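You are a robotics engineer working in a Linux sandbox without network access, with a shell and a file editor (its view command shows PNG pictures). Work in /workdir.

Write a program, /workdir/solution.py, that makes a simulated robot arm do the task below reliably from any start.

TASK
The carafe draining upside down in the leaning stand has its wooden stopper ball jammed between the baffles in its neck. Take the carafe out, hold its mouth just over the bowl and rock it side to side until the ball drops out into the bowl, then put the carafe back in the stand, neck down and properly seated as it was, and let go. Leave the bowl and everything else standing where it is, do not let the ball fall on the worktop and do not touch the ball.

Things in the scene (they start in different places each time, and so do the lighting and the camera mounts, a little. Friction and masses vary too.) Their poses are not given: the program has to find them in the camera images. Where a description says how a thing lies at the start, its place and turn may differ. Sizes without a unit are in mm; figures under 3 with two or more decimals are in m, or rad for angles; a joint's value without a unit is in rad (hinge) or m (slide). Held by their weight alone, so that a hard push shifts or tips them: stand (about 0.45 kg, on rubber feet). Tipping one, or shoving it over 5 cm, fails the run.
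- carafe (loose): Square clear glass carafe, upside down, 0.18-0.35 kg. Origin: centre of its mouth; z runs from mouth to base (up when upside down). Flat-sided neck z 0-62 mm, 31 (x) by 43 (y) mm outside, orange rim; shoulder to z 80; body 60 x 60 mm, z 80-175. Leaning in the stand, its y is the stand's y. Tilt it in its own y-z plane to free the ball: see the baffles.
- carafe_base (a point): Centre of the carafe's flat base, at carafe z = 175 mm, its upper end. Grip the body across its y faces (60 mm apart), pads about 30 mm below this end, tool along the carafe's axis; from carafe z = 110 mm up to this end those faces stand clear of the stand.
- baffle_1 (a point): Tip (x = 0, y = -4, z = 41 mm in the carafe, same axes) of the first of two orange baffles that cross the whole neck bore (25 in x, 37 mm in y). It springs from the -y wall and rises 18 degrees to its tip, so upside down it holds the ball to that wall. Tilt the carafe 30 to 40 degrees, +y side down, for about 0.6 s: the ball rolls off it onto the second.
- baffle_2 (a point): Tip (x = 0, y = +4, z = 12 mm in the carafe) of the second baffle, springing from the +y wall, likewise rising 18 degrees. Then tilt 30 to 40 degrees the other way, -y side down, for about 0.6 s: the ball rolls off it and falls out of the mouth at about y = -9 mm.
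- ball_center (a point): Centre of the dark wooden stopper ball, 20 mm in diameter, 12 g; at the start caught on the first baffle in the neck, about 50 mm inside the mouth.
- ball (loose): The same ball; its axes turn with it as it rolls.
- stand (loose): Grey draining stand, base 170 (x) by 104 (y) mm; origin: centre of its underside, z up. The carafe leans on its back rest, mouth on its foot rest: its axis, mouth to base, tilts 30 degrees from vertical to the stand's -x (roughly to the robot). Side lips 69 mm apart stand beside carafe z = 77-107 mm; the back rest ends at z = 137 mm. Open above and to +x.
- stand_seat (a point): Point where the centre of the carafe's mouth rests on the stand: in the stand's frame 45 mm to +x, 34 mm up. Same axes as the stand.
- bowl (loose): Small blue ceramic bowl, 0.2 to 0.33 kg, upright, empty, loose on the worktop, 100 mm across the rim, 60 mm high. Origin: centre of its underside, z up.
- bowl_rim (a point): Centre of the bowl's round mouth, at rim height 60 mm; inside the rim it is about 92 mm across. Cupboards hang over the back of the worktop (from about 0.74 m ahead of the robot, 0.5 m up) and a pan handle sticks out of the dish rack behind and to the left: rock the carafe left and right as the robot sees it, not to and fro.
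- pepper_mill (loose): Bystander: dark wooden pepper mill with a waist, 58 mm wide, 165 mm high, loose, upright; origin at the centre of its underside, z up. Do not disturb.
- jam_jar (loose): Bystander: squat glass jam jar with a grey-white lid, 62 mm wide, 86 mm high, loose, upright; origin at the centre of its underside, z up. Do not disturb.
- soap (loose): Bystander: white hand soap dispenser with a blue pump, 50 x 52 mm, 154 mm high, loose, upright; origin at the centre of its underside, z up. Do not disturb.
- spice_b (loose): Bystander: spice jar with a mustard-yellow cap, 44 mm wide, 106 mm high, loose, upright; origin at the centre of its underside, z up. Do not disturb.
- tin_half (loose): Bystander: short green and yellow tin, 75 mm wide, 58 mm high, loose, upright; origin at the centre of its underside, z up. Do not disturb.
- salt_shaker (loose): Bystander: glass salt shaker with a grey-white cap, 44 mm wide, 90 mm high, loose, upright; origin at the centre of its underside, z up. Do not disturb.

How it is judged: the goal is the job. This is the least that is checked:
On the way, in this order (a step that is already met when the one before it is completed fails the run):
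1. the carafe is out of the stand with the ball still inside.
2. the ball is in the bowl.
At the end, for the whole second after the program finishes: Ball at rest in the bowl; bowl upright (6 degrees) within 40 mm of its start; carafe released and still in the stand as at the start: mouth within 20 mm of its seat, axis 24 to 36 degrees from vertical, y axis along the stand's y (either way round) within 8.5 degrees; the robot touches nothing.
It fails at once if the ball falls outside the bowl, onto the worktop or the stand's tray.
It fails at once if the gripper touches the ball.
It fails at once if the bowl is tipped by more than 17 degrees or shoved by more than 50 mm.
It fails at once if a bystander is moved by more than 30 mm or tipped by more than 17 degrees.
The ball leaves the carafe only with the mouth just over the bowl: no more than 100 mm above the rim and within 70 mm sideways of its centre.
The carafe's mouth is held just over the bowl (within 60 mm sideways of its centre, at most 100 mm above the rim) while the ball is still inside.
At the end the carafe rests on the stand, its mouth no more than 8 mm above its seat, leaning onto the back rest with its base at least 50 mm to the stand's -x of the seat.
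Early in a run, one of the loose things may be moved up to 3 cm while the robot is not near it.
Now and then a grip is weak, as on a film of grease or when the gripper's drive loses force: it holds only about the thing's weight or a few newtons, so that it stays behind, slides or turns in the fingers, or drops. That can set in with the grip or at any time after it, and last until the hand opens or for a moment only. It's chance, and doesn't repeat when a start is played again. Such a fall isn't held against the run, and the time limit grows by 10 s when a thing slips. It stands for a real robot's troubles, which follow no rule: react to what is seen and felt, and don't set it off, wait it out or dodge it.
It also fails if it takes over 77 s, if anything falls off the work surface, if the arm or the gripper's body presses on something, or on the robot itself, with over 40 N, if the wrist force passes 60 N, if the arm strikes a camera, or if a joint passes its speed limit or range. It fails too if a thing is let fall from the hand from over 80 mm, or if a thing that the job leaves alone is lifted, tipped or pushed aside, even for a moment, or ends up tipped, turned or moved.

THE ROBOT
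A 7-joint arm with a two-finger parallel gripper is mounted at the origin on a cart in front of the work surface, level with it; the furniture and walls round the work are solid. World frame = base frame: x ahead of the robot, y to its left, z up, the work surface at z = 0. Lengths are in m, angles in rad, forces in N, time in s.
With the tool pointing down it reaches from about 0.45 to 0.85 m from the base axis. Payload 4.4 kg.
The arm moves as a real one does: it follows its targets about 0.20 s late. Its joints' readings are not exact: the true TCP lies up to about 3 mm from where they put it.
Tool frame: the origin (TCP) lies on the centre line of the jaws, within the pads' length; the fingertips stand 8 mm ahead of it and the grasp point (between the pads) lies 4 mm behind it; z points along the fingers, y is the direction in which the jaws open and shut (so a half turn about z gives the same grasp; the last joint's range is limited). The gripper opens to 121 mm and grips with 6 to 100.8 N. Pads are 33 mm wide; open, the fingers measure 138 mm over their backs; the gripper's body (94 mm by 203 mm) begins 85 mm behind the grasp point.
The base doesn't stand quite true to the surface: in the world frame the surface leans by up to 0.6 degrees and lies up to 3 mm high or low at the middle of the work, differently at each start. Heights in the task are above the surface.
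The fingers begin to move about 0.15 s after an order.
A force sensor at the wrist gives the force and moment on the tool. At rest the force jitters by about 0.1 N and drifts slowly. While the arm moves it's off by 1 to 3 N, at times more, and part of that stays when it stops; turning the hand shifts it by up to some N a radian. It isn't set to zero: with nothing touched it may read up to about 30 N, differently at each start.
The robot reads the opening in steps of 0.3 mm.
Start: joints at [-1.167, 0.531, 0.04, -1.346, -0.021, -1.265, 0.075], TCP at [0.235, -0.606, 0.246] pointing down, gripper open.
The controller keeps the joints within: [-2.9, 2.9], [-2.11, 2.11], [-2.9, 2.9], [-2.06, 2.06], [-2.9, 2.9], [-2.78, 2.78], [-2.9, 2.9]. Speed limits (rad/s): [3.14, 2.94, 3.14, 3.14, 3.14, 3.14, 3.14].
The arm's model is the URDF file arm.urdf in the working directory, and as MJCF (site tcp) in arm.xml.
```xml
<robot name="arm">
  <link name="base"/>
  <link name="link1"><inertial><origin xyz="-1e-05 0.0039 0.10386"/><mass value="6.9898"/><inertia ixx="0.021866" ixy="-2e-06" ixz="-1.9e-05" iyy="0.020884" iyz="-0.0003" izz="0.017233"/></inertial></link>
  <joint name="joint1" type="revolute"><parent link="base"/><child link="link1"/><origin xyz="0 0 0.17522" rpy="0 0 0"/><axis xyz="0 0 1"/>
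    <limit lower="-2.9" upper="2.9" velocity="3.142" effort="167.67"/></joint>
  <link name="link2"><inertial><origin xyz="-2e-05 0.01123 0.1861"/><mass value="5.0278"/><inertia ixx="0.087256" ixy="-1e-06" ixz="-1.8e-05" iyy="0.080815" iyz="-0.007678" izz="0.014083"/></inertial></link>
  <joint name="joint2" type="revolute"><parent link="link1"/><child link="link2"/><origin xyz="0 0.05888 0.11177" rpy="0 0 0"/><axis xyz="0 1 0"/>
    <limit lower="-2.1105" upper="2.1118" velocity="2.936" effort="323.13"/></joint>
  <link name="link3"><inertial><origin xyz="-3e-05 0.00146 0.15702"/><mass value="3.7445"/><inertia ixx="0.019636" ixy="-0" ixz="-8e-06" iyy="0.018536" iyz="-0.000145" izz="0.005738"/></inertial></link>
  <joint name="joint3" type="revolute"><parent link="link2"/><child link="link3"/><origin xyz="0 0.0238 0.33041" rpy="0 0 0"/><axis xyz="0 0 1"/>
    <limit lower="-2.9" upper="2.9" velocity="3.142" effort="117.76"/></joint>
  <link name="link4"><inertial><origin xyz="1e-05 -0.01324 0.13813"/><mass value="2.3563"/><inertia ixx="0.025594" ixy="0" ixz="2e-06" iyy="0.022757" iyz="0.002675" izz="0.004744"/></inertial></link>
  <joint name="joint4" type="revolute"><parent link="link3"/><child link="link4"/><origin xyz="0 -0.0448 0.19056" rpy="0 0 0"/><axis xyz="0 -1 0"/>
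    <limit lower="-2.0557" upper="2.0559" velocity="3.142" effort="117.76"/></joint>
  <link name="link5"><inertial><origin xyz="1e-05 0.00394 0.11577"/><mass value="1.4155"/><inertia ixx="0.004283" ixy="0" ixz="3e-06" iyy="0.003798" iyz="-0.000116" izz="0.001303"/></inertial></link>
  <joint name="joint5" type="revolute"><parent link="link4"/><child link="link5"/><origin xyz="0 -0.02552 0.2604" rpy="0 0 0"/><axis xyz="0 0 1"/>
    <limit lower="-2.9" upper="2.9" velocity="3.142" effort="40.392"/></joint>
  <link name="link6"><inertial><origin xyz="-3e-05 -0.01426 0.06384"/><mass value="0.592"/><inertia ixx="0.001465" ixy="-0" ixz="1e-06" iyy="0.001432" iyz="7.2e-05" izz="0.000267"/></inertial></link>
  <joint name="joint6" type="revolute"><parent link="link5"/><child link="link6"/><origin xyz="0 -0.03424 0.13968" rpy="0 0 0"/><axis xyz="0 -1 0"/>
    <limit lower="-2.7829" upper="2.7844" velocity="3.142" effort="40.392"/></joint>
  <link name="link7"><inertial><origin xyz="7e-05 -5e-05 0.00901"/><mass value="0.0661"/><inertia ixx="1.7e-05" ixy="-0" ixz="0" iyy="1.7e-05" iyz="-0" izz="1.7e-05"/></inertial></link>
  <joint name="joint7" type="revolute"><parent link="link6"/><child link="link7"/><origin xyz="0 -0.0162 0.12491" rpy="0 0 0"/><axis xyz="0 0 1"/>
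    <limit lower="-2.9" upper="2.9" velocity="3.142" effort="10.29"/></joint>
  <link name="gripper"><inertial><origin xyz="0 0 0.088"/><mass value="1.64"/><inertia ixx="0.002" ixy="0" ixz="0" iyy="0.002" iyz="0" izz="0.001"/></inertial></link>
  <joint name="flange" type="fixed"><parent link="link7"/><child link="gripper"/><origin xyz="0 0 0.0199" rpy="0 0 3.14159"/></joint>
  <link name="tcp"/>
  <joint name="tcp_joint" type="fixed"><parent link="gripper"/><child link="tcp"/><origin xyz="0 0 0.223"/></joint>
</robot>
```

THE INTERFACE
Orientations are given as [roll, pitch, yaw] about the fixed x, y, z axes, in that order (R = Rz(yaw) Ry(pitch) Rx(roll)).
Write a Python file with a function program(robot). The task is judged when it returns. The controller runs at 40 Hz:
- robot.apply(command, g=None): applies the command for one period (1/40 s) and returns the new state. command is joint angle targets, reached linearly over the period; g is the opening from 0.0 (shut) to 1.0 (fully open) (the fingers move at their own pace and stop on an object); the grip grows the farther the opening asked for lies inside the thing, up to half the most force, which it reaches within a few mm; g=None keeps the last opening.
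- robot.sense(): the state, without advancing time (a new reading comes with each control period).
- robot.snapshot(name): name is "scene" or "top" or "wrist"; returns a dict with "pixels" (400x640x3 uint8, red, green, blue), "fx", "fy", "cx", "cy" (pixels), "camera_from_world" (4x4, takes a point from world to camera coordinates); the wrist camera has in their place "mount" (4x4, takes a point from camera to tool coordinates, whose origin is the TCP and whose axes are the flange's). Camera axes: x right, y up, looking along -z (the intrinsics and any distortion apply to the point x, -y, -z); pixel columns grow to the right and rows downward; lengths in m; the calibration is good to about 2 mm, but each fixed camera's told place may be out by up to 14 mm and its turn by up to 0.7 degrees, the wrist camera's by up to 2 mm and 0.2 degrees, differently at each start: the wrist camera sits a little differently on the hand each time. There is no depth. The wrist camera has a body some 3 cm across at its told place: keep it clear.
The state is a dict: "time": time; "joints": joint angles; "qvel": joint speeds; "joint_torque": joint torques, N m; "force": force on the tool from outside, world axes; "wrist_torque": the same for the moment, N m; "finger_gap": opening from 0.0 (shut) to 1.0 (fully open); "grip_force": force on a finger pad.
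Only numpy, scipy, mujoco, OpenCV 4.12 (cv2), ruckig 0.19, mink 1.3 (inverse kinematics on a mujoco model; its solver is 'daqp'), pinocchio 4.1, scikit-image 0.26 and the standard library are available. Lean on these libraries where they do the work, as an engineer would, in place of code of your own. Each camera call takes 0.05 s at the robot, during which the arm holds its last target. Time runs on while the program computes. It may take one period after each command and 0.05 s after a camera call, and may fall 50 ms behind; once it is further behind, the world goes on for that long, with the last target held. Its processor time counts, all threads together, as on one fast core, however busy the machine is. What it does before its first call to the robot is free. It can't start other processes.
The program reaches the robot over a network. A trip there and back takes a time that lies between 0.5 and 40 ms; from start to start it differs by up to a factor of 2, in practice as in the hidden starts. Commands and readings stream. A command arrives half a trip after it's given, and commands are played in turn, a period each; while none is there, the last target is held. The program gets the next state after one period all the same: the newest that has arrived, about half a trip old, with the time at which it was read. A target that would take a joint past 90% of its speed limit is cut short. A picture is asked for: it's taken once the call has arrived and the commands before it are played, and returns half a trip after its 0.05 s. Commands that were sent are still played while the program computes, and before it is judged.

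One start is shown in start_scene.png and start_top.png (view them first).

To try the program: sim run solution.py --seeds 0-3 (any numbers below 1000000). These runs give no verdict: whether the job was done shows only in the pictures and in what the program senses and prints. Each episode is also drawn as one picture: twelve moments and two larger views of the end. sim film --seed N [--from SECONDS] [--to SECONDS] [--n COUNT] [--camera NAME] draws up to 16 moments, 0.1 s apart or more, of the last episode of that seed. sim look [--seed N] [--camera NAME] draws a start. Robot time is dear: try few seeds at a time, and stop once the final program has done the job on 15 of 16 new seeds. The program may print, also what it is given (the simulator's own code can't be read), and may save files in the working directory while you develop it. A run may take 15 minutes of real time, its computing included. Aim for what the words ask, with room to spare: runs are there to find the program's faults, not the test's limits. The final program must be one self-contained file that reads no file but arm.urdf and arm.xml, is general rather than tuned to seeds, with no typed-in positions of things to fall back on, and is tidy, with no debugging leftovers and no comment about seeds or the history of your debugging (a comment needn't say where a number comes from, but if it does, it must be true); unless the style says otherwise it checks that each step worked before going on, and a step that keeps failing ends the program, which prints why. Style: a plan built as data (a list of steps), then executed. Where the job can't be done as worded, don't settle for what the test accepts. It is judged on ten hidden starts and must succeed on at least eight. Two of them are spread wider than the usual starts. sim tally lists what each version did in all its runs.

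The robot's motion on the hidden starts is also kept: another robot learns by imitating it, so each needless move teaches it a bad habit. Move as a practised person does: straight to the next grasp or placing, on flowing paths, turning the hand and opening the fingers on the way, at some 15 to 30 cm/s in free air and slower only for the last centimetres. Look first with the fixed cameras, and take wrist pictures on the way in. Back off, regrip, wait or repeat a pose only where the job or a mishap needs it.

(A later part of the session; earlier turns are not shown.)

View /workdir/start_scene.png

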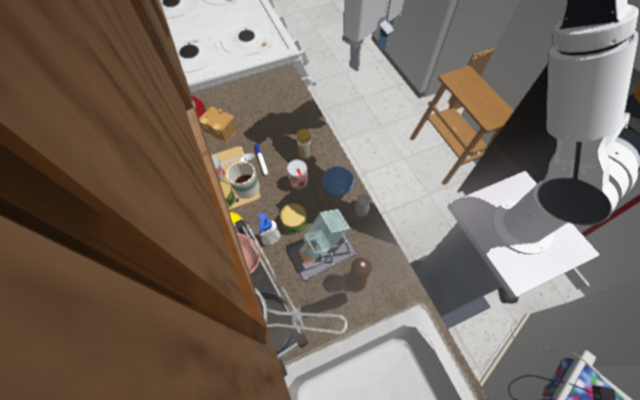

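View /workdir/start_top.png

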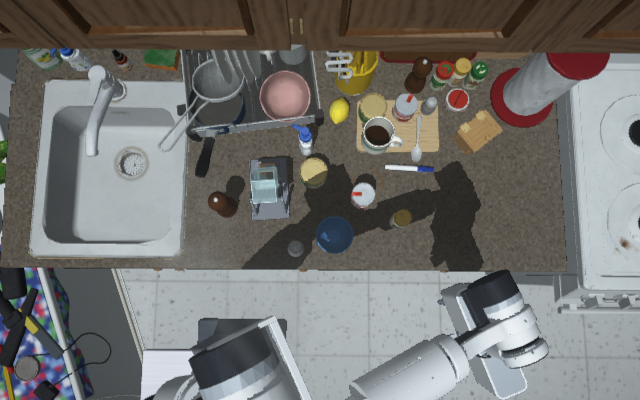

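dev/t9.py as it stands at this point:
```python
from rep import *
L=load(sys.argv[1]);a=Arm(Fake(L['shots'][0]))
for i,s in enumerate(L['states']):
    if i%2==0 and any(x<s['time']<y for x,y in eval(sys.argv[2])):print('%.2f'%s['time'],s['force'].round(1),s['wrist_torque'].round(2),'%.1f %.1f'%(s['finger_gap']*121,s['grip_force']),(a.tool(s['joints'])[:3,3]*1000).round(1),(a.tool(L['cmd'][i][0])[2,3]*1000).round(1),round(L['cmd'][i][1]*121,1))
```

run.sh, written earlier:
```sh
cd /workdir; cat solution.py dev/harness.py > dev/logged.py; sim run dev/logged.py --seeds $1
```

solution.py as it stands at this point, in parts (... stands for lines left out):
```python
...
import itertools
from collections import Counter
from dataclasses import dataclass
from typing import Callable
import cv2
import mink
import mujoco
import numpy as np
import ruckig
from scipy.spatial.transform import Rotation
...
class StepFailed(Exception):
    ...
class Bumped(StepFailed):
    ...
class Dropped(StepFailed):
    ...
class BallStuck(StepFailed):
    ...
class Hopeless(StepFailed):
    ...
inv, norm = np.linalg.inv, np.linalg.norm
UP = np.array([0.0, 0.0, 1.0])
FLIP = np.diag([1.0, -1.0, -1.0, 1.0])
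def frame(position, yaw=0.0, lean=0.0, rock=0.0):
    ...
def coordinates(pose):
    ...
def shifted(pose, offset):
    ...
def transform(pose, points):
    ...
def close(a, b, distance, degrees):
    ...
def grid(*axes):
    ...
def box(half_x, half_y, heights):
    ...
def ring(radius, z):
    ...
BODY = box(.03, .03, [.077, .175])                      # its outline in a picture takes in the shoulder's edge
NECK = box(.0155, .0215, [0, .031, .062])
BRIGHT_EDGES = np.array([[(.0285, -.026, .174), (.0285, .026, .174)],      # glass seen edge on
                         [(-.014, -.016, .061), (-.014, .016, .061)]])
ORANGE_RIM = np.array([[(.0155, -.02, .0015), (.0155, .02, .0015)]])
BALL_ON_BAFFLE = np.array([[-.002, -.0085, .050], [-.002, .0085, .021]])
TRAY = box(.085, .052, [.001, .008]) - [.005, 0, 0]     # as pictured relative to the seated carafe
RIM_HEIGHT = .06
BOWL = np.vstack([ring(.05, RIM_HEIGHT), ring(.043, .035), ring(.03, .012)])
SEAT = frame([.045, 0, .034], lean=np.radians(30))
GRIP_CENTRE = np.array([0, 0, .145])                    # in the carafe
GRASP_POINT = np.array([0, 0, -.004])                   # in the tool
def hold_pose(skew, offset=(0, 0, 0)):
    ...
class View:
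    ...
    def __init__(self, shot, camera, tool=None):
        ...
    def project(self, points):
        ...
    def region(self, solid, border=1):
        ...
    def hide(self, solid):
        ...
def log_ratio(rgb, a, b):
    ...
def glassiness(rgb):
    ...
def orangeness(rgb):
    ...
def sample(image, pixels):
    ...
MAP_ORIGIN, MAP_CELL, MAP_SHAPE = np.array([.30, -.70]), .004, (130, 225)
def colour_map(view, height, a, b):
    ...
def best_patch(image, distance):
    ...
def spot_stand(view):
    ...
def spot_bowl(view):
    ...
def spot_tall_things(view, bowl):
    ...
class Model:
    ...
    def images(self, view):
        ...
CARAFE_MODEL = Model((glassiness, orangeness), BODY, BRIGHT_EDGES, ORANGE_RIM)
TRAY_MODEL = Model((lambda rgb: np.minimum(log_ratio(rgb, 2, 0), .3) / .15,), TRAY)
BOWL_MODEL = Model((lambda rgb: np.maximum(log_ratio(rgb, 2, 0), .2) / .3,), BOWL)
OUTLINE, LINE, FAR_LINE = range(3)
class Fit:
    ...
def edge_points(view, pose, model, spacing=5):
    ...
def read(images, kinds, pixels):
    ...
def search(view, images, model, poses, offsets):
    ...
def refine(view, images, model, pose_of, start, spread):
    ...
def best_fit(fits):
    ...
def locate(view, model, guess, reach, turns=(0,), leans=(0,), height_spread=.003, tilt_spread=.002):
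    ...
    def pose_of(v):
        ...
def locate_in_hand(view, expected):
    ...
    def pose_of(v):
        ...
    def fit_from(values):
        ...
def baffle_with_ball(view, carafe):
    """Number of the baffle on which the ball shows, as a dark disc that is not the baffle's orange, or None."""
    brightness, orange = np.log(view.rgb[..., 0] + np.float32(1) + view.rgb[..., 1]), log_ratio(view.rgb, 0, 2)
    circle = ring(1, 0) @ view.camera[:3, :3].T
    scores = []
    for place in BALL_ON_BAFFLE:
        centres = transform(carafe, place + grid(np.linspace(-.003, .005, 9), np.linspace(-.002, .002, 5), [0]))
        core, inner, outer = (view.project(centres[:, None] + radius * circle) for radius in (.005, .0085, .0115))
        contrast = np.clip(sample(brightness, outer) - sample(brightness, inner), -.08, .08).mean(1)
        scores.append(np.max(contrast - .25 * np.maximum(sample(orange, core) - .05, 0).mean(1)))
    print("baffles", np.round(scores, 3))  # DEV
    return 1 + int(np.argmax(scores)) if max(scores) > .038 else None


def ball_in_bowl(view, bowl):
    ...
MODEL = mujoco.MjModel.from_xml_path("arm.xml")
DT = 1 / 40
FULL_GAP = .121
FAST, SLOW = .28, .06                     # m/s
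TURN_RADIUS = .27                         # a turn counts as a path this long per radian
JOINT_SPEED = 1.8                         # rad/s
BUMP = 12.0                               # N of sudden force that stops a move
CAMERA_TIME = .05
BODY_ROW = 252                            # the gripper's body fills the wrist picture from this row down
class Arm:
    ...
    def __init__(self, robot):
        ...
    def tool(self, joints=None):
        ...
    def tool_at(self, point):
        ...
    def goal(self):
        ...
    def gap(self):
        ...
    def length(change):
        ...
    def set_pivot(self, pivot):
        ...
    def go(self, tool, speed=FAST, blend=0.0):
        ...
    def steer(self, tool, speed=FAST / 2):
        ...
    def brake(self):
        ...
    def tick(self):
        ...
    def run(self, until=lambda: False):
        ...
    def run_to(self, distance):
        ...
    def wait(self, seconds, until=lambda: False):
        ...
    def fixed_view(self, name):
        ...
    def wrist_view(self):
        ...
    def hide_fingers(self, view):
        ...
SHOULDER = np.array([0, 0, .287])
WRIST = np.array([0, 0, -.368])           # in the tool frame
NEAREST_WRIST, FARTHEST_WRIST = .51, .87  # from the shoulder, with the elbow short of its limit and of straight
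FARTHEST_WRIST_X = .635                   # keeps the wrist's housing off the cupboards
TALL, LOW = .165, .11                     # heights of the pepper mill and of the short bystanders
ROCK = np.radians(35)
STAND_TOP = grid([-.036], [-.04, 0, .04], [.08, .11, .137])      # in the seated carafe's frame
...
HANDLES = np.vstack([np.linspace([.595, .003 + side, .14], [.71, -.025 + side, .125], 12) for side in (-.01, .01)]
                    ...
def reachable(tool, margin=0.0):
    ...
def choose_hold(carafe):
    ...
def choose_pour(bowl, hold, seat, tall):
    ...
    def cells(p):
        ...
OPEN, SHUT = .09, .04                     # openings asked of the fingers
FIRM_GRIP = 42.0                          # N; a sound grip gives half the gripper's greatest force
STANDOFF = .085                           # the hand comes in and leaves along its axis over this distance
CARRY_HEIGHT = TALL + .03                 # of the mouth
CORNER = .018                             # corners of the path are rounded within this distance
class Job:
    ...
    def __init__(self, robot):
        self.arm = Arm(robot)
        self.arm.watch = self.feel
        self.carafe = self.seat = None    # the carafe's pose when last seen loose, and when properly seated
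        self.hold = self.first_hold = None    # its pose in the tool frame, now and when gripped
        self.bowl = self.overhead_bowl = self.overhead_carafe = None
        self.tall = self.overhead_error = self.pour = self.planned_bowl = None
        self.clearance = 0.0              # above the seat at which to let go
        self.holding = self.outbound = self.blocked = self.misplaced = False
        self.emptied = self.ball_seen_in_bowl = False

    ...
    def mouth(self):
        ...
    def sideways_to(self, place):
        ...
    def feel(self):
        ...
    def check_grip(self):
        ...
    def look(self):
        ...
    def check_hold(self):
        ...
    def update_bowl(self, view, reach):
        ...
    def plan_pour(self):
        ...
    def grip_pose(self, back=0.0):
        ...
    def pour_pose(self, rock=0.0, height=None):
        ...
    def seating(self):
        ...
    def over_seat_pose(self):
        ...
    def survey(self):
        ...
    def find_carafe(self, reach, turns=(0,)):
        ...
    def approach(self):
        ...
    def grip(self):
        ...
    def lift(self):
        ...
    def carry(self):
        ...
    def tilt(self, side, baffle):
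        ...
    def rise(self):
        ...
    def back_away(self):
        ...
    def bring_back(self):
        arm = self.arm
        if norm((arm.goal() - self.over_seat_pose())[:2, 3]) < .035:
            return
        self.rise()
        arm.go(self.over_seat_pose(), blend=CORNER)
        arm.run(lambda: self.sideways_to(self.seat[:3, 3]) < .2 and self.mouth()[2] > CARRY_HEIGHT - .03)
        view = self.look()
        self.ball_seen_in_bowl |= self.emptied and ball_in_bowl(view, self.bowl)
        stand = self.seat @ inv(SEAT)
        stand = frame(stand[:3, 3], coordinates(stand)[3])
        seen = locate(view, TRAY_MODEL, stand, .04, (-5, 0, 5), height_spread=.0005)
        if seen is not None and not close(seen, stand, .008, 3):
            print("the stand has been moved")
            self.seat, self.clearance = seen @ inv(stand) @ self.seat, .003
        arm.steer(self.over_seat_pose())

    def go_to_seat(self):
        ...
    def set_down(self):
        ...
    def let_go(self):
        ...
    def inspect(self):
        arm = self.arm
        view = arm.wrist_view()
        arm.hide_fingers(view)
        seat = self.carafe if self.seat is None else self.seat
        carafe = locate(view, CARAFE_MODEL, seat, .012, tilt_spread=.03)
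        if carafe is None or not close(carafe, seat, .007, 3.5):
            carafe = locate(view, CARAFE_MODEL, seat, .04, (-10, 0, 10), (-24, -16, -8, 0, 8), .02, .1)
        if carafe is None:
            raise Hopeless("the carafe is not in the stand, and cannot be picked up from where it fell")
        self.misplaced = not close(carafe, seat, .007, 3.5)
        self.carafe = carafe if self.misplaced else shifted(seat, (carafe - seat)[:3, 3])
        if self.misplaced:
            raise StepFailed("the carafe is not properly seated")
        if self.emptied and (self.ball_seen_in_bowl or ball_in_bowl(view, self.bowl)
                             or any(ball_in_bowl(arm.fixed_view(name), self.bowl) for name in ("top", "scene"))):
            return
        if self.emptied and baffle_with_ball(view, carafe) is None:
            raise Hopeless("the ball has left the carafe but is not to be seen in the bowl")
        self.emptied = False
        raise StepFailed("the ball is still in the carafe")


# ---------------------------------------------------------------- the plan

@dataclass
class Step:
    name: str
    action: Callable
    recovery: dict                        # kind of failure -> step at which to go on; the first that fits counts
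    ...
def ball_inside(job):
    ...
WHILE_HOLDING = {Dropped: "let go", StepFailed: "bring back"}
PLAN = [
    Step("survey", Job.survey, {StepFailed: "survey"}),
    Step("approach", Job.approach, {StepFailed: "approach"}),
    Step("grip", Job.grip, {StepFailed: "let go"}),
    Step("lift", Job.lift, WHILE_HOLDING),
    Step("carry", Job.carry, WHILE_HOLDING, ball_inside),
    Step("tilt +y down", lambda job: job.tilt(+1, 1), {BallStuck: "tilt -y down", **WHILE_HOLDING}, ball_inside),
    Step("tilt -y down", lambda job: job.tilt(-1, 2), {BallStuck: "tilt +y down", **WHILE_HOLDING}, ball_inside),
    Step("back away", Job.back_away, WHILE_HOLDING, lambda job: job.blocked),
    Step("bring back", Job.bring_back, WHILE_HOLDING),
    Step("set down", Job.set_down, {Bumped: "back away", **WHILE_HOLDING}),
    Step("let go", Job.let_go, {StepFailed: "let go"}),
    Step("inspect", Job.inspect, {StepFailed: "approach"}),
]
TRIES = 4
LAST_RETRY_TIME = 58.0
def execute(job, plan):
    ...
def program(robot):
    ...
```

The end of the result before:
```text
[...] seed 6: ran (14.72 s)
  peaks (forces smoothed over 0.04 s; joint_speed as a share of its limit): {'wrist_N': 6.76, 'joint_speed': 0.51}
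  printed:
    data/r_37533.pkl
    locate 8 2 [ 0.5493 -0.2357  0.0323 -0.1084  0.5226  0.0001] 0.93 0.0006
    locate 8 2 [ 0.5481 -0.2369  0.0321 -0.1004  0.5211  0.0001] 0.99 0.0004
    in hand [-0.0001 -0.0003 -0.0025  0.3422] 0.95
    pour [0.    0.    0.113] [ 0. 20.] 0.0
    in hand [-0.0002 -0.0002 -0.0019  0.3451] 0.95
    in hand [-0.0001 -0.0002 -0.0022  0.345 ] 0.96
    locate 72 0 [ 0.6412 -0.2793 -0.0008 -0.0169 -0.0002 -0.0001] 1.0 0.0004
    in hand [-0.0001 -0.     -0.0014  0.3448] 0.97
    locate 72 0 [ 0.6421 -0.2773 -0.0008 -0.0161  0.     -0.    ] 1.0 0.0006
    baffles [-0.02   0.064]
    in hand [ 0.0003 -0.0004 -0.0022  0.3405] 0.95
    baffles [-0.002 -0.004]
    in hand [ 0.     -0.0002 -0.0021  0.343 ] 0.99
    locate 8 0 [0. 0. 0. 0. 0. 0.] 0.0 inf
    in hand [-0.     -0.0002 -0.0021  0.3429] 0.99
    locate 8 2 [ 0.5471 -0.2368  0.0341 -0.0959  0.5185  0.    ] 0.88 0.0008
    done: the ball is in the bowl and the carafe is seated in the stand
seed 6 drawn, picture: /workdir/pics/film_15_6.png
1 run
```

```bash
cd /workdir; python3 dev/t9.py 37533 "[(10.2,12.9)]" | awk 'NR%2'; sim film --seed 6 --from 10.4 --to 13.4 --n 12 --camera wrist
```

View /workdir/pics/part_2_6.png

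```text
10.24 [-7.5  8.9 -1.3] [ 0.14 -0.29 -0.46] 59.9 50.4 [ 477.  -228.7  272.4] 246.6 59.7
10.34 [-7.7  9.2 -2.3] [ 0.13 -0.29 -0.47] 59.9 50.4 [ 476.3 -228.7  259.6] 240.1 59.7
10.44 [-7.5  9.4 -2.4] [ 0.14 -0.32 -0.48] 59.9 50.4 [ 476.  -229.   249.7] 234.1 59.7
10.54 [-7.   9.6 -1.8] [ 0.13 -0.31 -0.47] 59.9 8.0 [ 475.9 -229.4  242. ] 228.1 59.7
10.64 [-7.9  8.5 -0.7] [ 0.14 -0.35 -0.47] 59.9 7.9 [ 475.8 -229.6  235.3] 222.1 59.7
10.74 [-6.3  8.9 -0.7] [ 0.09 -0.72 -0.48] 59.9 7.9 [ 476.4 -229.8  229.1] 216.1 59.7
10.84 [-6.1  9.  -0.3] [ 0.09 -0.71 -0.47] 59.9 7.9 [ 476.2 -229.8  223. ] 210.1 59.7
10.94 [-6.7  9.  -0. ] [ 0.1  -0.7  -0.47] 59.9 7.9 [ 476.  -229.7  216.8] 204.1 59.7
11.04 [-6.5  9.2  0.2] [ 0.1  -0.71 -0.48] 59.9 7.9 [ 475.8 -229.7  210.6] 198.1 59.7
11.14 [-5.5  9.1 -0.7] [ 0.1  -0.77 -0.47] 59.9 7.9 [ 475.8 -229.6  204.5] 192.1 59.7
11.24 [-6.2  8.8 -0.5] [ 0.08 -0.77 -0.47] 59.9 7.9 [ 475.7 -229.7  198.5] 186.1 59.7
11.34 [-5.5  9.2  0.6] [ 0.1  -0.87 -0.47] 59.9 7.9 [ 475.7 -229.7  192.5] 180.1 59.7
11.44 [-5.  9.  1.] [ 0.07 -0.95 -0.47] 59.9 7.9 [ 476.1 -229.8  186.7] 174.1 59.7
11.54 [-4.9  9.2  1.1] [ 0.08 -0.92 -0.47] 59.9 7.9 [ 475.9 -229.8  180.7] 168.1 59.7
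11.64 [-5.   8.7  0.9] [ 0.08 -0.91 -0.47] 59.9 7.9 [ 475.8 -229.7  174.6] 162.1 59.7
11.74 [-4.6  9.1  1.1] [ 0.07 -0.99 -0.48] 59.9 7.9 [ 475.7 -229.7  168.6] 157.1 59.7
11.84 [-3.7  8.7  1.2] [ 0.07 -1.08 -0.48] 59.9 7.9 [ 475.9 -229.8  162.9] 154.8 59.7
11.94 [-4.5  8.5  1. ] [ 0.06 -1.06 -0.47] 59.9 7.9 [ 475.6 -229.7  158.5] 154.6 59.7
12.04 [-5.4  9.4  4.8] [ 0.14 -0.53 -0.5 ] 59.9 7.9 [ 475.5 -229.7  156.2] 154.6 59.7
12.14 [-7.   9.4  6. ] [ 0.3  -0.23 -0.48] 59.9 7.9 [ 474.9 -229.7  155.7] 154.6 90.0
12.24 [-7.   8.7  2. ] [ 0.13 -0.21 -0.46] 60.2 0.0 [ 474.8 -229.7  155.5] 154.6 90.0
12.34 [-7.4  8.9  1.9] [ 0.14 -0.14 -0.48] 71.2 0.0 [ 474.8 -229.7  154.8] 154.7 90.0
12.44 [-7.4  8.9  2.1] [ 0.13 -0.15 -0.47] 85.8 0.0 [ 474.9 -229.7  154.6] 155.9 90.0
12.54 [-7.8  9.   2. ] [ 0.15 -0.11 -0.47] 89.7 0.0 [ 475.  -229.7  154.6] 162.0 90.0
12.64 [-7.5  8.7  0.9] [ 0.16 -0.16 -0.47] 90.0 0.0 [ 475.3 -229.8  156.4] 174.6 90.0
12.74 [-8.3  9.1  0.6] [ 0.15 -0.17 -0.46] 90.0 0.0 [ 476.8 -230.4  163.5] 192.0 90.0
12.84 [-8.3  9.2  0.9] [ 0.16 -0.16 -0.47] 90.0 0.0 [ 480.  -231.1  176.2] 210.2 90.0
picture: /workdir/pics/part_2_6.png
```

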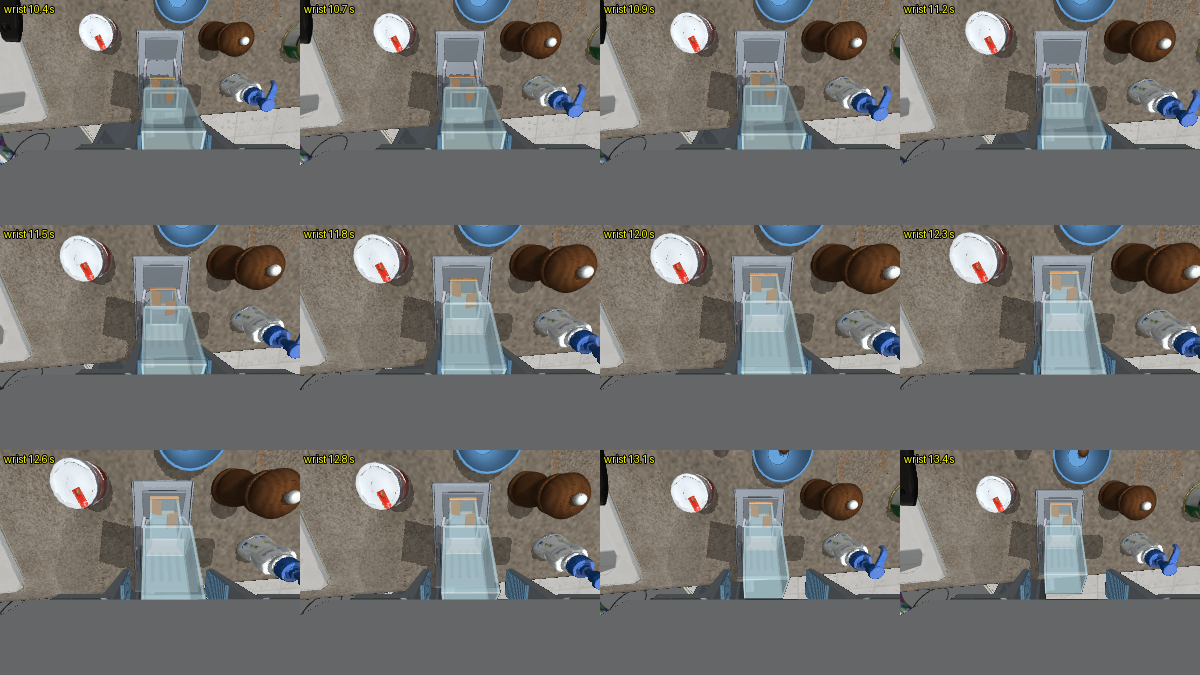

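```bash
cd /workdir; python3 - <<'E'
s=open('solution.py').read()
s=s.replace('''    return 1 + int(np.argmax(scores)) if max(scores) > .038 else None''','''    margins = np.array(scores) - [.046, .034]      # more of the glass lies in front of the second baffle
    return 1 + int(margins.argmax()) if margins.max() > 0 else None''')
s=s.replace("self.ball_seen_in_bowl |= self.emptied and ball_in_bowl(view, self.bowl)","self.ball_seen_in_bowl = self.emptied and ball_in_bowl(view, self.bowl)")
a=s.index("        if self.emptied and (self.ball_seen_in_bowl");b=s.index("# ---------------------------------------------------------------- the plan")
s=s[:a]+'''        still_inside = baffle_with_ball(view, carafe) is not None
        if self.emptied or not still_inside:
            if (self.ball_seen_in_bowl or ball_in_bowl(view, self.bowl)
                    or any(ball_in_bowl(arm.fixed_view(name), self.bowl) for name in ("top", "scene"))):
                return
        if self.emptied and not still_inside:
            raise Hopeless("the ball has left the carafe but is not to be seen in the bowl")
        self.emptied = False
        raise StepFailed("the ball is still in the carafe")


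'''+s[b:]
s=s.replace('''        self.bowl = self.overhead_bowl = self.overhead_carafe = None
        self.tall = self.overhead_error = self.pour = self.planned_bowl = None
        self.clearance = 0.0              # above the seat at which to let go
        self.holding = self.outbound = self.blocked = self.misplaced = False
        self.emptied = self.ball_seen_in_bowl = False
''','''        self.bowl = None
        self.overhead_bowl = self.overhead_carafe = self.tall = None      # as the overhead camera has them
        self.overhead_error = None
        self.pour = self.planned_bowl = None  # the pose for rocking, and the bowl's place when it was chosen
        self.clearance = 0.0                  # above the seat at which to let go
        self.holding = False
        self.outbound = False                 # on the way to the bowl, where a weak grip means turning back
        self.blocked = False                  # the way down into the stand was not free
        self.misplaced = False                # the carafe lies in the stand, but not seated
        self.emptied = False                  # the ball has been seen to be gone from the neck
        self.ball_seen_in_bowl = False
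''').replace("self.carafe = self.seat = None    #","self.carafe = self.seat = None        #")
open('dev/solution_dev.py','w').write(s)
open('solution.py','w').write(''.join(l for l in s.splitlines(True) if '# DEV' not in l))
E
sed -i 's/cat solution.py/cat dev\/solution_dev.py/' dev/run.sh; awk 'length>120' solution.py; sed -n '/^# -* exact poses/,$p' solution.py | sed -n '/^def best_fit/,/^# -* the arm/p'; sed -n '/^# -* the actions/,$p' solution.py
```

```text
def best_fit(fits):
    return max(fits, key=lambda fit: fit.evidence, default=Fit(np.zeros(6)))


def locate(view, model, guess, reach, turns=(0,), leans=(0,), height_spread=.003, tilt_spread=.002):
    """Pose of a thing within `reach` of a guess, or None. Turns and leans to try are in degrees."""
    images = model.images(view)
    starts = [coordinates(guess) + np.radians([0, 0, 0, turn, lean, 0]) for turn, lean in grid(turns, leans)]
    steps = np.arange(-reach, reach + .001, .004)

    def pose_of(v):
        return frame(v[:3], *v[3:])

    matches = search(view, images, model, [pose_of(start) for start in starts], grid(steps, steps, [0]))
    spread = [.02, .02, height_spread, .1, tilt_spread, tilt_spread]
    fit = best_fit(refine(view, images, model, pose_of, starts[index] + np.r_[offset, 0, 0, 0], spread)
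                   for index, offset in matches[:1 + len(starts) // 5])
    return pose_of(fit.values) if fit.support > .6 and fit.error < max(.002, height_spread / 2) else None


def locate_in_hand(view, expected):
    """The carafe's pose in the tool frame, or None if it is not seen there."""
    images = CARAFE_MODEL.images(view)

    def pose_of(v):
        return view.tool @ hold_pose(v[3], v[:3])

    def fit_from(values):
        return refine(view, images, CARAFE_MODEL, pose_of, values, [.01, .002, .01, .2])

    start = np.r_[transform(expected, GRIP_CENTRE) - GRASP_POINT, coordinates(FLIP @ expected)[4]]
    fit = fit_from(start)
    if fit.support < .93:
        fit = best_fit([fit] + [fit_from(fit.values + [-.05 * turn, 0, 0, turn]) for turn in (-.035, .035)])
    if fit.support < .8:
        starts = [start + [0, 0, 0, turn] for turn in np.radians(np.arange(-42, 22, 3))]
        offsets = grid(np.arange(-.024, .025, .003), [0], np.arange(-.012, .043, .006)) @ view.tool[:3, :3].T
        slipped = best_fit(fit_from(starts[index] + np.r_[offset @ view.tool[:3, :3], 0]) for index, offset
                           in search(view, images, CARAFE_MODEL, [pose_of(s) for s in starts], offsets)[:4])
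        if slipped.evidence > fit.evidence + 10:
            fit = slipped
    return hold_pose(fit.values[3], fit.values[:3]) if fit.support > .6 else None


def baffle_with_ball(view, carafe):
    """Number of the baffle on which the ball shows, as a dark disc that is not the baffle's orange, or None."""
    brightness, orange = np.log(view.rgb[..., 0] + np.float32(1) + view.rgb[..., 1]), log_ratio(view.rgb, 0, 2)
    circle = ring(1, 0) @ view.camera[:3, :3].T
    scores = []
    for place in BALL_ON_BAFFLE:
        centres = transform(carafe, place + grid(np.linspace(-.003, .005, 9), np.linspace(-.002, .002, 5), [0]))
        core, inner, outer = (view.project(centres[:, None] + radius * circle) for radius in (.005, .0085, .0115))
        contrast = np.clip(sample(brightness, outer) - sample(brightness, inner), -.08, .08).mean(1)
        scores.append(np.max(contrast - .25 * np.maximum(sample(orange, core) - .05, 0).mean(1)))
    margins = np.array(scores) - [.046, .034]      # more of the glass lies in front of the second baffle
    return 1 + int(margins.argmax()) if margins.max() > 0 else None


def ball_in_bowl(view, bowl):
    """Whether the picture shows a brown spot of the ball's size with the bowl's blue all round it."""
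    blue = log_ratio(view.rgb, 2, 0)
    mask = (blue > .4) & view.region(ring(.08, RIM_HEIGHT) + bowl)
    contours, family = cv2.findContours(mask.astype(np.uint8), cv2.RETR_CCOMP, cv2.CHAIN_APPROX_NONE)
    ball_area = cv2.contourArea(view.project(ring(.01, .015) + bowl).astype(np.float32))
    for k, contour in enumerate(contours):
        if family[0, k, 3] >= 0 and .3 < cv2.contourArea(contour) / ball_area < 3:
            column, row = contour[:, 0].mean(0).round().astype(int)
            if blue[row, column] < -.1:
                return True
    return False


# ---------------------------------------------------------------- the arm
# ---------------------------------------------------------------- the actions

OPEN, SHUT = .09, .04                     # openings asked of the fingers
FIRM_GRIP = 42.0                          # N; a sound grip gives half the gripper's greatest force
STANDOFF = .085                           # the hand comes in and leaves along its axis over this distance
CARRY_HEIGHT = TALL + .03                 # of the mouth
CORNER = .018                             # corners of the path are rounded within this distance


class Job:
    """What is known of the scene, and the actions that the plan is made of."""

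    def __init__(self, robot):
        self.arm = Arm(robot)
        self.arm.watch = self.feel
        self.carafe = self.seat = None        # the carafe's pose when last seen loose, and when properly seated
        self.hold = self.first_hold = None    # its pose in the tool frame, now and when gripped
        self.bowl = None
        self.overhead_bowl = self.overhead_carafe = self.tall = None      # as the overhead camera has them
        self.overhead_error = None
        self.pour = self.planned_bowl = None  # the pose for rocking, and the bowl's place when it was chosen
        self.clearance = 0.0                  # above the seat at which to let go
        self.holding = False
        self.outbound = False                 # on the way to the bowl, where a weak grip means turning back
        self.blocked = False                  # the way down into the stand was not free
        self.misplaced = False                # the carafe lies in the stand, but not seated
        self.emptied = False                  # the ball has been seen to be gone from the neck
        self.ball_seen_in_bowl = False

    # What is seen and felt.

    def mouth(self):
        return (self.arm.tool() @ self.hold)[:3, 3]

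    def sideways_to(self, place):
        return norm((self.mouth() - place)[:2])

    def feel(self):
        if self.holding and self.arm.gap() < .05:
            self.holding = self.outbound = False
            raise Dropped("the carafe slid out of the fingers")
        if self.outbound:
            self.check_grip()

    def check_grip(self):
        if self.arm.state["grip_force"] < FIRM_GRIP:
            raise StepFailed("the grip is weak")

    def look(self):
        """Take a wrist picture with the carafe in hand, and note any slip."""
        view = self.arm.wrist_view()
        hold = locate_in_hand(view, self.hold)
        if hold is not None and not close(hold, self.hold, .0025, 1.2):
            self.hold, self.clearance = hold, .002
        view.hide(transform(view.tool @ self.hold, np.vstack([BODY, NECK])))
        self.arm.hide_fingers(view)
        return view

    def check_hold(self):
        self.check_grip()
        if not close(self.hold, self.first_hold, .005, 3):
            raise StepFailed("the carafe has slipped in the fingers")

    def update_bowl(self, view, reach):
        bowl = locate(view, BOWL_MODEL, frame(self.bowl), reach, height_spread=.001)
        if bowl is not None:
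            self.bowl = bowl[:3, 3]
        return bowl is not None

    def plan_pour(self):
        # The overhead camera's error is known twice over, by the carafe and by the bowl; either may have been moved.
        tall = np.vstack([self.tall + error[:2] for error in (self.overhead_error, self.bowl - self.overhead_bowl)])
        self.pour, self.planned_bowl = choose_pour(self.bowl, self.hold, self.seat, tall), self.bowl

    # Poses of the tool.

    def grip_pose(self, back=0.0):
        return self.carafe @ inv(self.hold) @ frame([0, 0, -back])

    def pour_pose(self, rock=0.0, height=None):
        x, y, z, yaw, lean, _ = coordinates(shifted(self.pour, self.bowl * [1, 1, 0]))
        return frame([x, y, height or z], yaw, lean, rock) @ inv(self.hold)

    def seating(self):
        """Tool pose that seats the carafe, and the angle by which the back rest has to turn it in the fingers.

        The angle is zero unless the carafe has swung in the hand farther than the elbow can make up for.
        """
        exact = shifted(self.seat, self.clearance * UP) @ inv(self.hold)
        for turn in np.radians(np.arange(46)):
            tool = exact @ frame(GRASP_POINT, lean=turn) @ frame(-GRASP_POINT)
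            if reachable(tool):
                break
        return tool, turn

    def over_seat_pose(self):
        tool, _ = self.seating()
        return shifted(tool, (CARRY_HEIGHT - (tool @ self.hold)[2, 3]) * UP)

    # Steps.

    def survey(self):
        view = self.arm.fixed_view("top")
        stand, self.bowl = spot_stand(view), spot_bowl(view)
        if stand is None or self.bowl is None:
            raise StepFailed("the stand and the bowl are not both to be seen from overhead")
        self.carafe = self.overhead_carafe = stand @ SEAT
        self.overhead_bowl, self.overhead_error = self.bowl, None
        self.tall = spot_tall_things(view, self.bowl)

    def find_carafe(self, reach, turns=(0,)):
        view = self.arm.wrist_view()
        self.arm.hide_fingers(view)
        carafe = locate(view, CARAFE_MODEL, self.carafe, reach, turns)
        if carafe is not None:
            self.carafe = carafe
        return carafe is not None

    def approach(self):
        arm = self.arm
        arm.opening = OPEN
        self.hold = choose_hold(self.carafe)
        arm.go(self.grip_pose(STANDOFF))
        arm.run_to(.05)
        if not self.find_carafe(.06, (-6, 0, 6)):
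            arm.run()
            if not self.find_carafe(.06, (-12, -6, 0, 6, 12)):
                raise StepFailed("the wrist camera does not see the carafe")
        if self.overhead_error is None:
            self.overhead_error = (self.carafe - self.overhead_carafe)[:3, 3] * [1, 1, 0]
            self.bowl = self.overhead_bowl + self.overhead_error
        self.hold = choose_hold(self.carafe)
        arm.steer(self.grip_pose(STANDOFF))
        arm.go(self.grip_pose(), .16, .012)
        arm.run_to(.058)
        if not self.find_carafe(.016):
            raise StepFailed("the carafe is not where it was a moment ago")
        arm.steer(self.grip_pose())
        arm.run()

    def grip(self):
        arm = self.arm
        arm.opening = SHUT
        arm.wait(.1)
        view = arm.fixed_view("top")      # while the fingers close: has anything been moved?
        bowl = spot_bowl(view)
        if bowl is not None:
            self.bowl, self.overhead_bowl = bowl + self.overhead_error, bowl
            self.tall = np.vstack([self.tall, spot_tall_things(view, bowl)])
        arm.wait(.6, lambda: arm.state["grip_force"] > 1 and arm.gap() < .0602)
        arm.wait(DT)
        view = arm.wrist_view()
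        self.check_grip()
        hold = locate_in_hand(view, self.hold)
        if hold is None or abs(arm.gap() - .06) > .003:
            raise StepFailed("the carafe is not squarely between the fingers")
        self.hold = self.first_hold = hold
        self.carafe = view.tool @ hold
        if not self.misplaced:
            self.seat = self.carafe
        self.clearance = .002 if self.misplaced else 0.0
        arm.set_pivot(hold)
        self.holding = self.outbound = True
        self.plan_pour()

    def lift(self):
        arm = self.arm
        rise = CARRY_HEIGHT - self.carafe[2, 3]
        arm.go(shifted(self.grip_pose(), .022 * UP), .08)
        arm.go(shifted(self.grip_pose(), rise * UP), blend=.002)
        arm.run_to(rise - .022)
        self.look()
        self.check_hold()
        arm.run_to(.08)

    def carry(self):
        arm = self.arm
        arm.go(self.pour_pose(height=CARRY_HEIGHT), blend=CORNER)
        arm.run(lambda: self.mouth()[2] > CARRY_HEIGHT - .04)
        view = self.look()
        self.check_hold()
        if self.sideways_to(self.bowl) > .22:
            if self.update_bowl(view, .056):
                arm.steer(self.pour_pose(height=CARRY_HEIGHT))
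            arm.run(lambda: self.sideways_to(self.bowl) < .17)
            view = self.look()
            self.check_hold()
        self.update_bowl(view, .056)
        if norm((self.bowl - self.planned_bowl)[:2]) > .008:
            self.plan_pour()
        arm.steer(self.pour_pose(height=CARRY_HEIGHT))
        arm.go(self.pour_pose(), .2, CORNER)
        arm.run_to(.04)
        self.outbound = False

    def tilt(self, side, baffle):
        """Tilt until the ball is off every baffle up to the given one, a little farther if need be."""
        arm = self.arm
        for angle, pause in ((ROCK, .15), (ROCK + np.radians(4), .5)):
            arm.go(self.pour_pose(side * angle), blend=.012)
            arm.run()
            arm.wait(pause)
            view = self.look()
            if baffle == 1:
                self.check_hold()
                self.update_bowl(view, .04)
            if baffle_with_ball(view, view.tool @ self.hold) not in range(1, baffle + 1):
                self.emptied = baffle == 2
                return
        raise BallStuck("the ball has not rolled on")

    def rise(self):
        """Add a leg straight up to the carrying height, taking out any tilt to the side."""
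        x, y, _, yaw, lean, _ = coordinates(self.arm.goal() @ self.hold)
        self.arm.go(frame([x, y, CARRY_HEIGHT], yaw, lean) @ inv(self.hold))

    def back_away(self):
        """Go where the carafe does not hide the stand from the wrist camera."""
        self.rise()
        self.arm.go(shifted(self.arm.goal(), [0, -.18, 0]), blend=CORNER)
        self.arm.run()
        self.blocked = False

    def bring_back(self):
        arm = self.arm
        if norm((arm.goal() - self.over_seat_pose())[:2, 3]) < .035:
            return
        self.rise()
        arm.go(self.over_seat_pose(), blend=CORNER)
        arm.run(lambda: self.sideways_to(self.seat[:3, 3]) < .2 and self.mouth()[2] > CARRY_HEIGHT - .03)
        view = self.look()
        self.ball_seen_in_bowl = self.emptied and ball_in_bowl(view, self.bowl)
        stand = self.seat @ inv(SEAT)
        stand = frame(stand[:3, 3], coordinates(stand)[3])
        seen = locate(view, TRAY_MODEL, stand, .04, (-5, 0, 5), height_spread=.0005)
        if seen is not None and not close(seen, stand, .008, 3):
            print("the stand has been moved")
            self.seat, self.clearance = seen @ inv(stand) @ self.seat, .003
        arm.steer(self.over_seat_pose())

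    def go_to_seat(self):
        """Add the legs down to the seat. Returns the tool's final pose and the height from which it goes gently."""
        tool, turn = self.seating()
        gentle = .012 + .22 * np.sin(turn)
        if self.arm.goal()[2, 3] > tool[2, 3] + gentle + .008:
            self.arm.go(shifted(tool, gentle * UP), .22, .012)
        self.arm.go(tool, SLOW, .002)
        return tool, gentle

    def set_down(self):
        arm, hold = self.arm, self.hold
        tool, gentle = self.go_to_seat()
        try:
            arm.run(lambda: arm.tool()[2, 3] < tool[2, 3] + gentle + .09)
            self.look()
            if self.hold is not hold:
                arm.brake()
                tool, gentle = self.go_to_seat()
            arm.run_to(gentle)
            if arm.state["grip_force"] > FIRM_GRIP:
                arm.opening = arm.gap() - .00015      # a light grip lets the stand guide the carafe home
            arm.run()
        except Bumped:
            if norm((arm.tool() - tool)[:3, 3]) > .01:
                arm.opening, self.blocked = SHUT, True
                raise
        arm.wait(.15)

    def let_go(self):
        arm = self.arm
        self.holding = self.outbound = False
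        arm.opening = OPEN
        arm.wait(.8, lambda: arm.gap() > .066)
        arm.go(arm.goal() @ frame([0, 0, -STANDOFF]), .2)
        arm.run()

    def inspect(self):
        arm = self.arm
        view = arm.wrist_view()
        arm.hide_fingers(view)
        seat = self.carafe if self.seat is None else self.seat
        carafe = locate(view, CARAFE_MODEL, seat, .012, tilt_spread=.03)
        if carafe is None or not close(carafe, seat, .007, 3.5):
            carafe = locate(view, CARAFE_MODEL, seat, .04, (-10, 0, 10), (-24, -16, -8, 0, 8), .02, .1)
        if carafe is None:
            raise Hopeless("the carafe is not in the stand, and cannot be picked up from where it fell")
        self.misplaced = not close(carafe, seat, .007, 3.5)
        self.carafe = carafe if self.misplaced else shifted(seat, (carafe - seat)[:3, 3])
        if self.misplaced:
            raise StepFailed("the carafe is not properly seated")
        still_inside = baffle_with_ball(view, carafe) is not None
        if self.emptied or not still_inside:
            if (self.ball_seen_in_bowl or ball_in_bowl(view, self.bowl)
                    or any(ball_in_bowl(arm.fixed_view(name), self.bowl) for name in ("top", "scene"))):
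                return
        if self.emptied and not still_inside:
            raise Hopeless("the ball has left the carafe but is not to be seen in the bowl")
        self.emptied = False
        raise StepFailed("the ball is still in the carafe")


# ---------------------------------------------------------------- the plan

@dataclass
class Step:
    name: str
    action: Callable
    recovery: dict                        # kind of failure -> step at which to go on; the first that fits counts
    needed: Callable = lambda job: True


def ball_inside(job):
    return not job.emptied


# After a slip the carafe goes back into the stand; the inspection then sends the hand in for a fresh grip.
WHILE_HOLDING = {Dropped: "let go", StepFailed: "bring back"}
PLAN = [
    Step("survey", Job.survey, {StepFailed: "survey"}),
    Step("approach", Job.approach, {StepFailed: "approach"}),
    Step("grip", Job.grip, {StepFailed: "let go"}),
    Step("lift", Job.lift, WHILE_HOLDING),
    Step("carry", Job.carry, WHILE_HOLDING, ball_inside),
    Step("tilt +y down", lambda job: job.tilt(+1, 1), {BallStuck: "tilt -y down", **WHILE_HOLDING}, ball_inside),
    Step("tilt -y down", lambda job: job.tilt(-1, 2), {BallStuck: "tilt +y down", **WHILE_HOLDING}, ball_inside),
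    Step("back away", Job.back_away, WHILE_HOLDING, lambda job: job.blocked),
    Step("bring back", Job.bring_back, WHILE_HOLDING),
    Step("set down", Job.set_down, {Bumped: "back away", **WHILE_HOLDING}),
    Step("let go", Job.let_go, {StepFailed: "let go"}),
    Step("inspect", Job.inspect, {StepFailed: "approach"}),
]
TRIES = 4
LAST_RETRY_TIME = 58.0


def execute(job, plan):
    """Carry out a plan. Returns None, or why it was given up."""
    names = [step.name for step in plan]
    failures = Counter()
    index = 0
    while index < len(plan):
        step = plan[index]
        try:
            if step.needed(job):
                step.action(job)
            index += 1
        except StepFailed as failure:
            print(f"{job.arm.state['time']:.1f} s, {step.name}: {failure}")
            job.outbound = False
            job.arm.brake()
            failures[step.name] += 1
            if (isinstance(failure, Hopeless) or failures[step.name] >= TRIES
                    or job.arm.state["time"] > LAST_RETRY_TIME):
                return f"{step.name}: {failure}"
            index = names.index(next(name for kind, name in step.recovery.items() if isinstance(failure, kind)))
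    return None


def program(robot):
    job = Job(robot)
    reason = execute(job, PLAN)
    if reason is None:
        print("done: the ball is in the bowl and the carafe is seated in the stand")
        return
    if job.holding:
        execute(job, [step for step in PLAN if step.name in ("back away", "bring back", "set down", "let go")])
    print("gave up at", reason)
```

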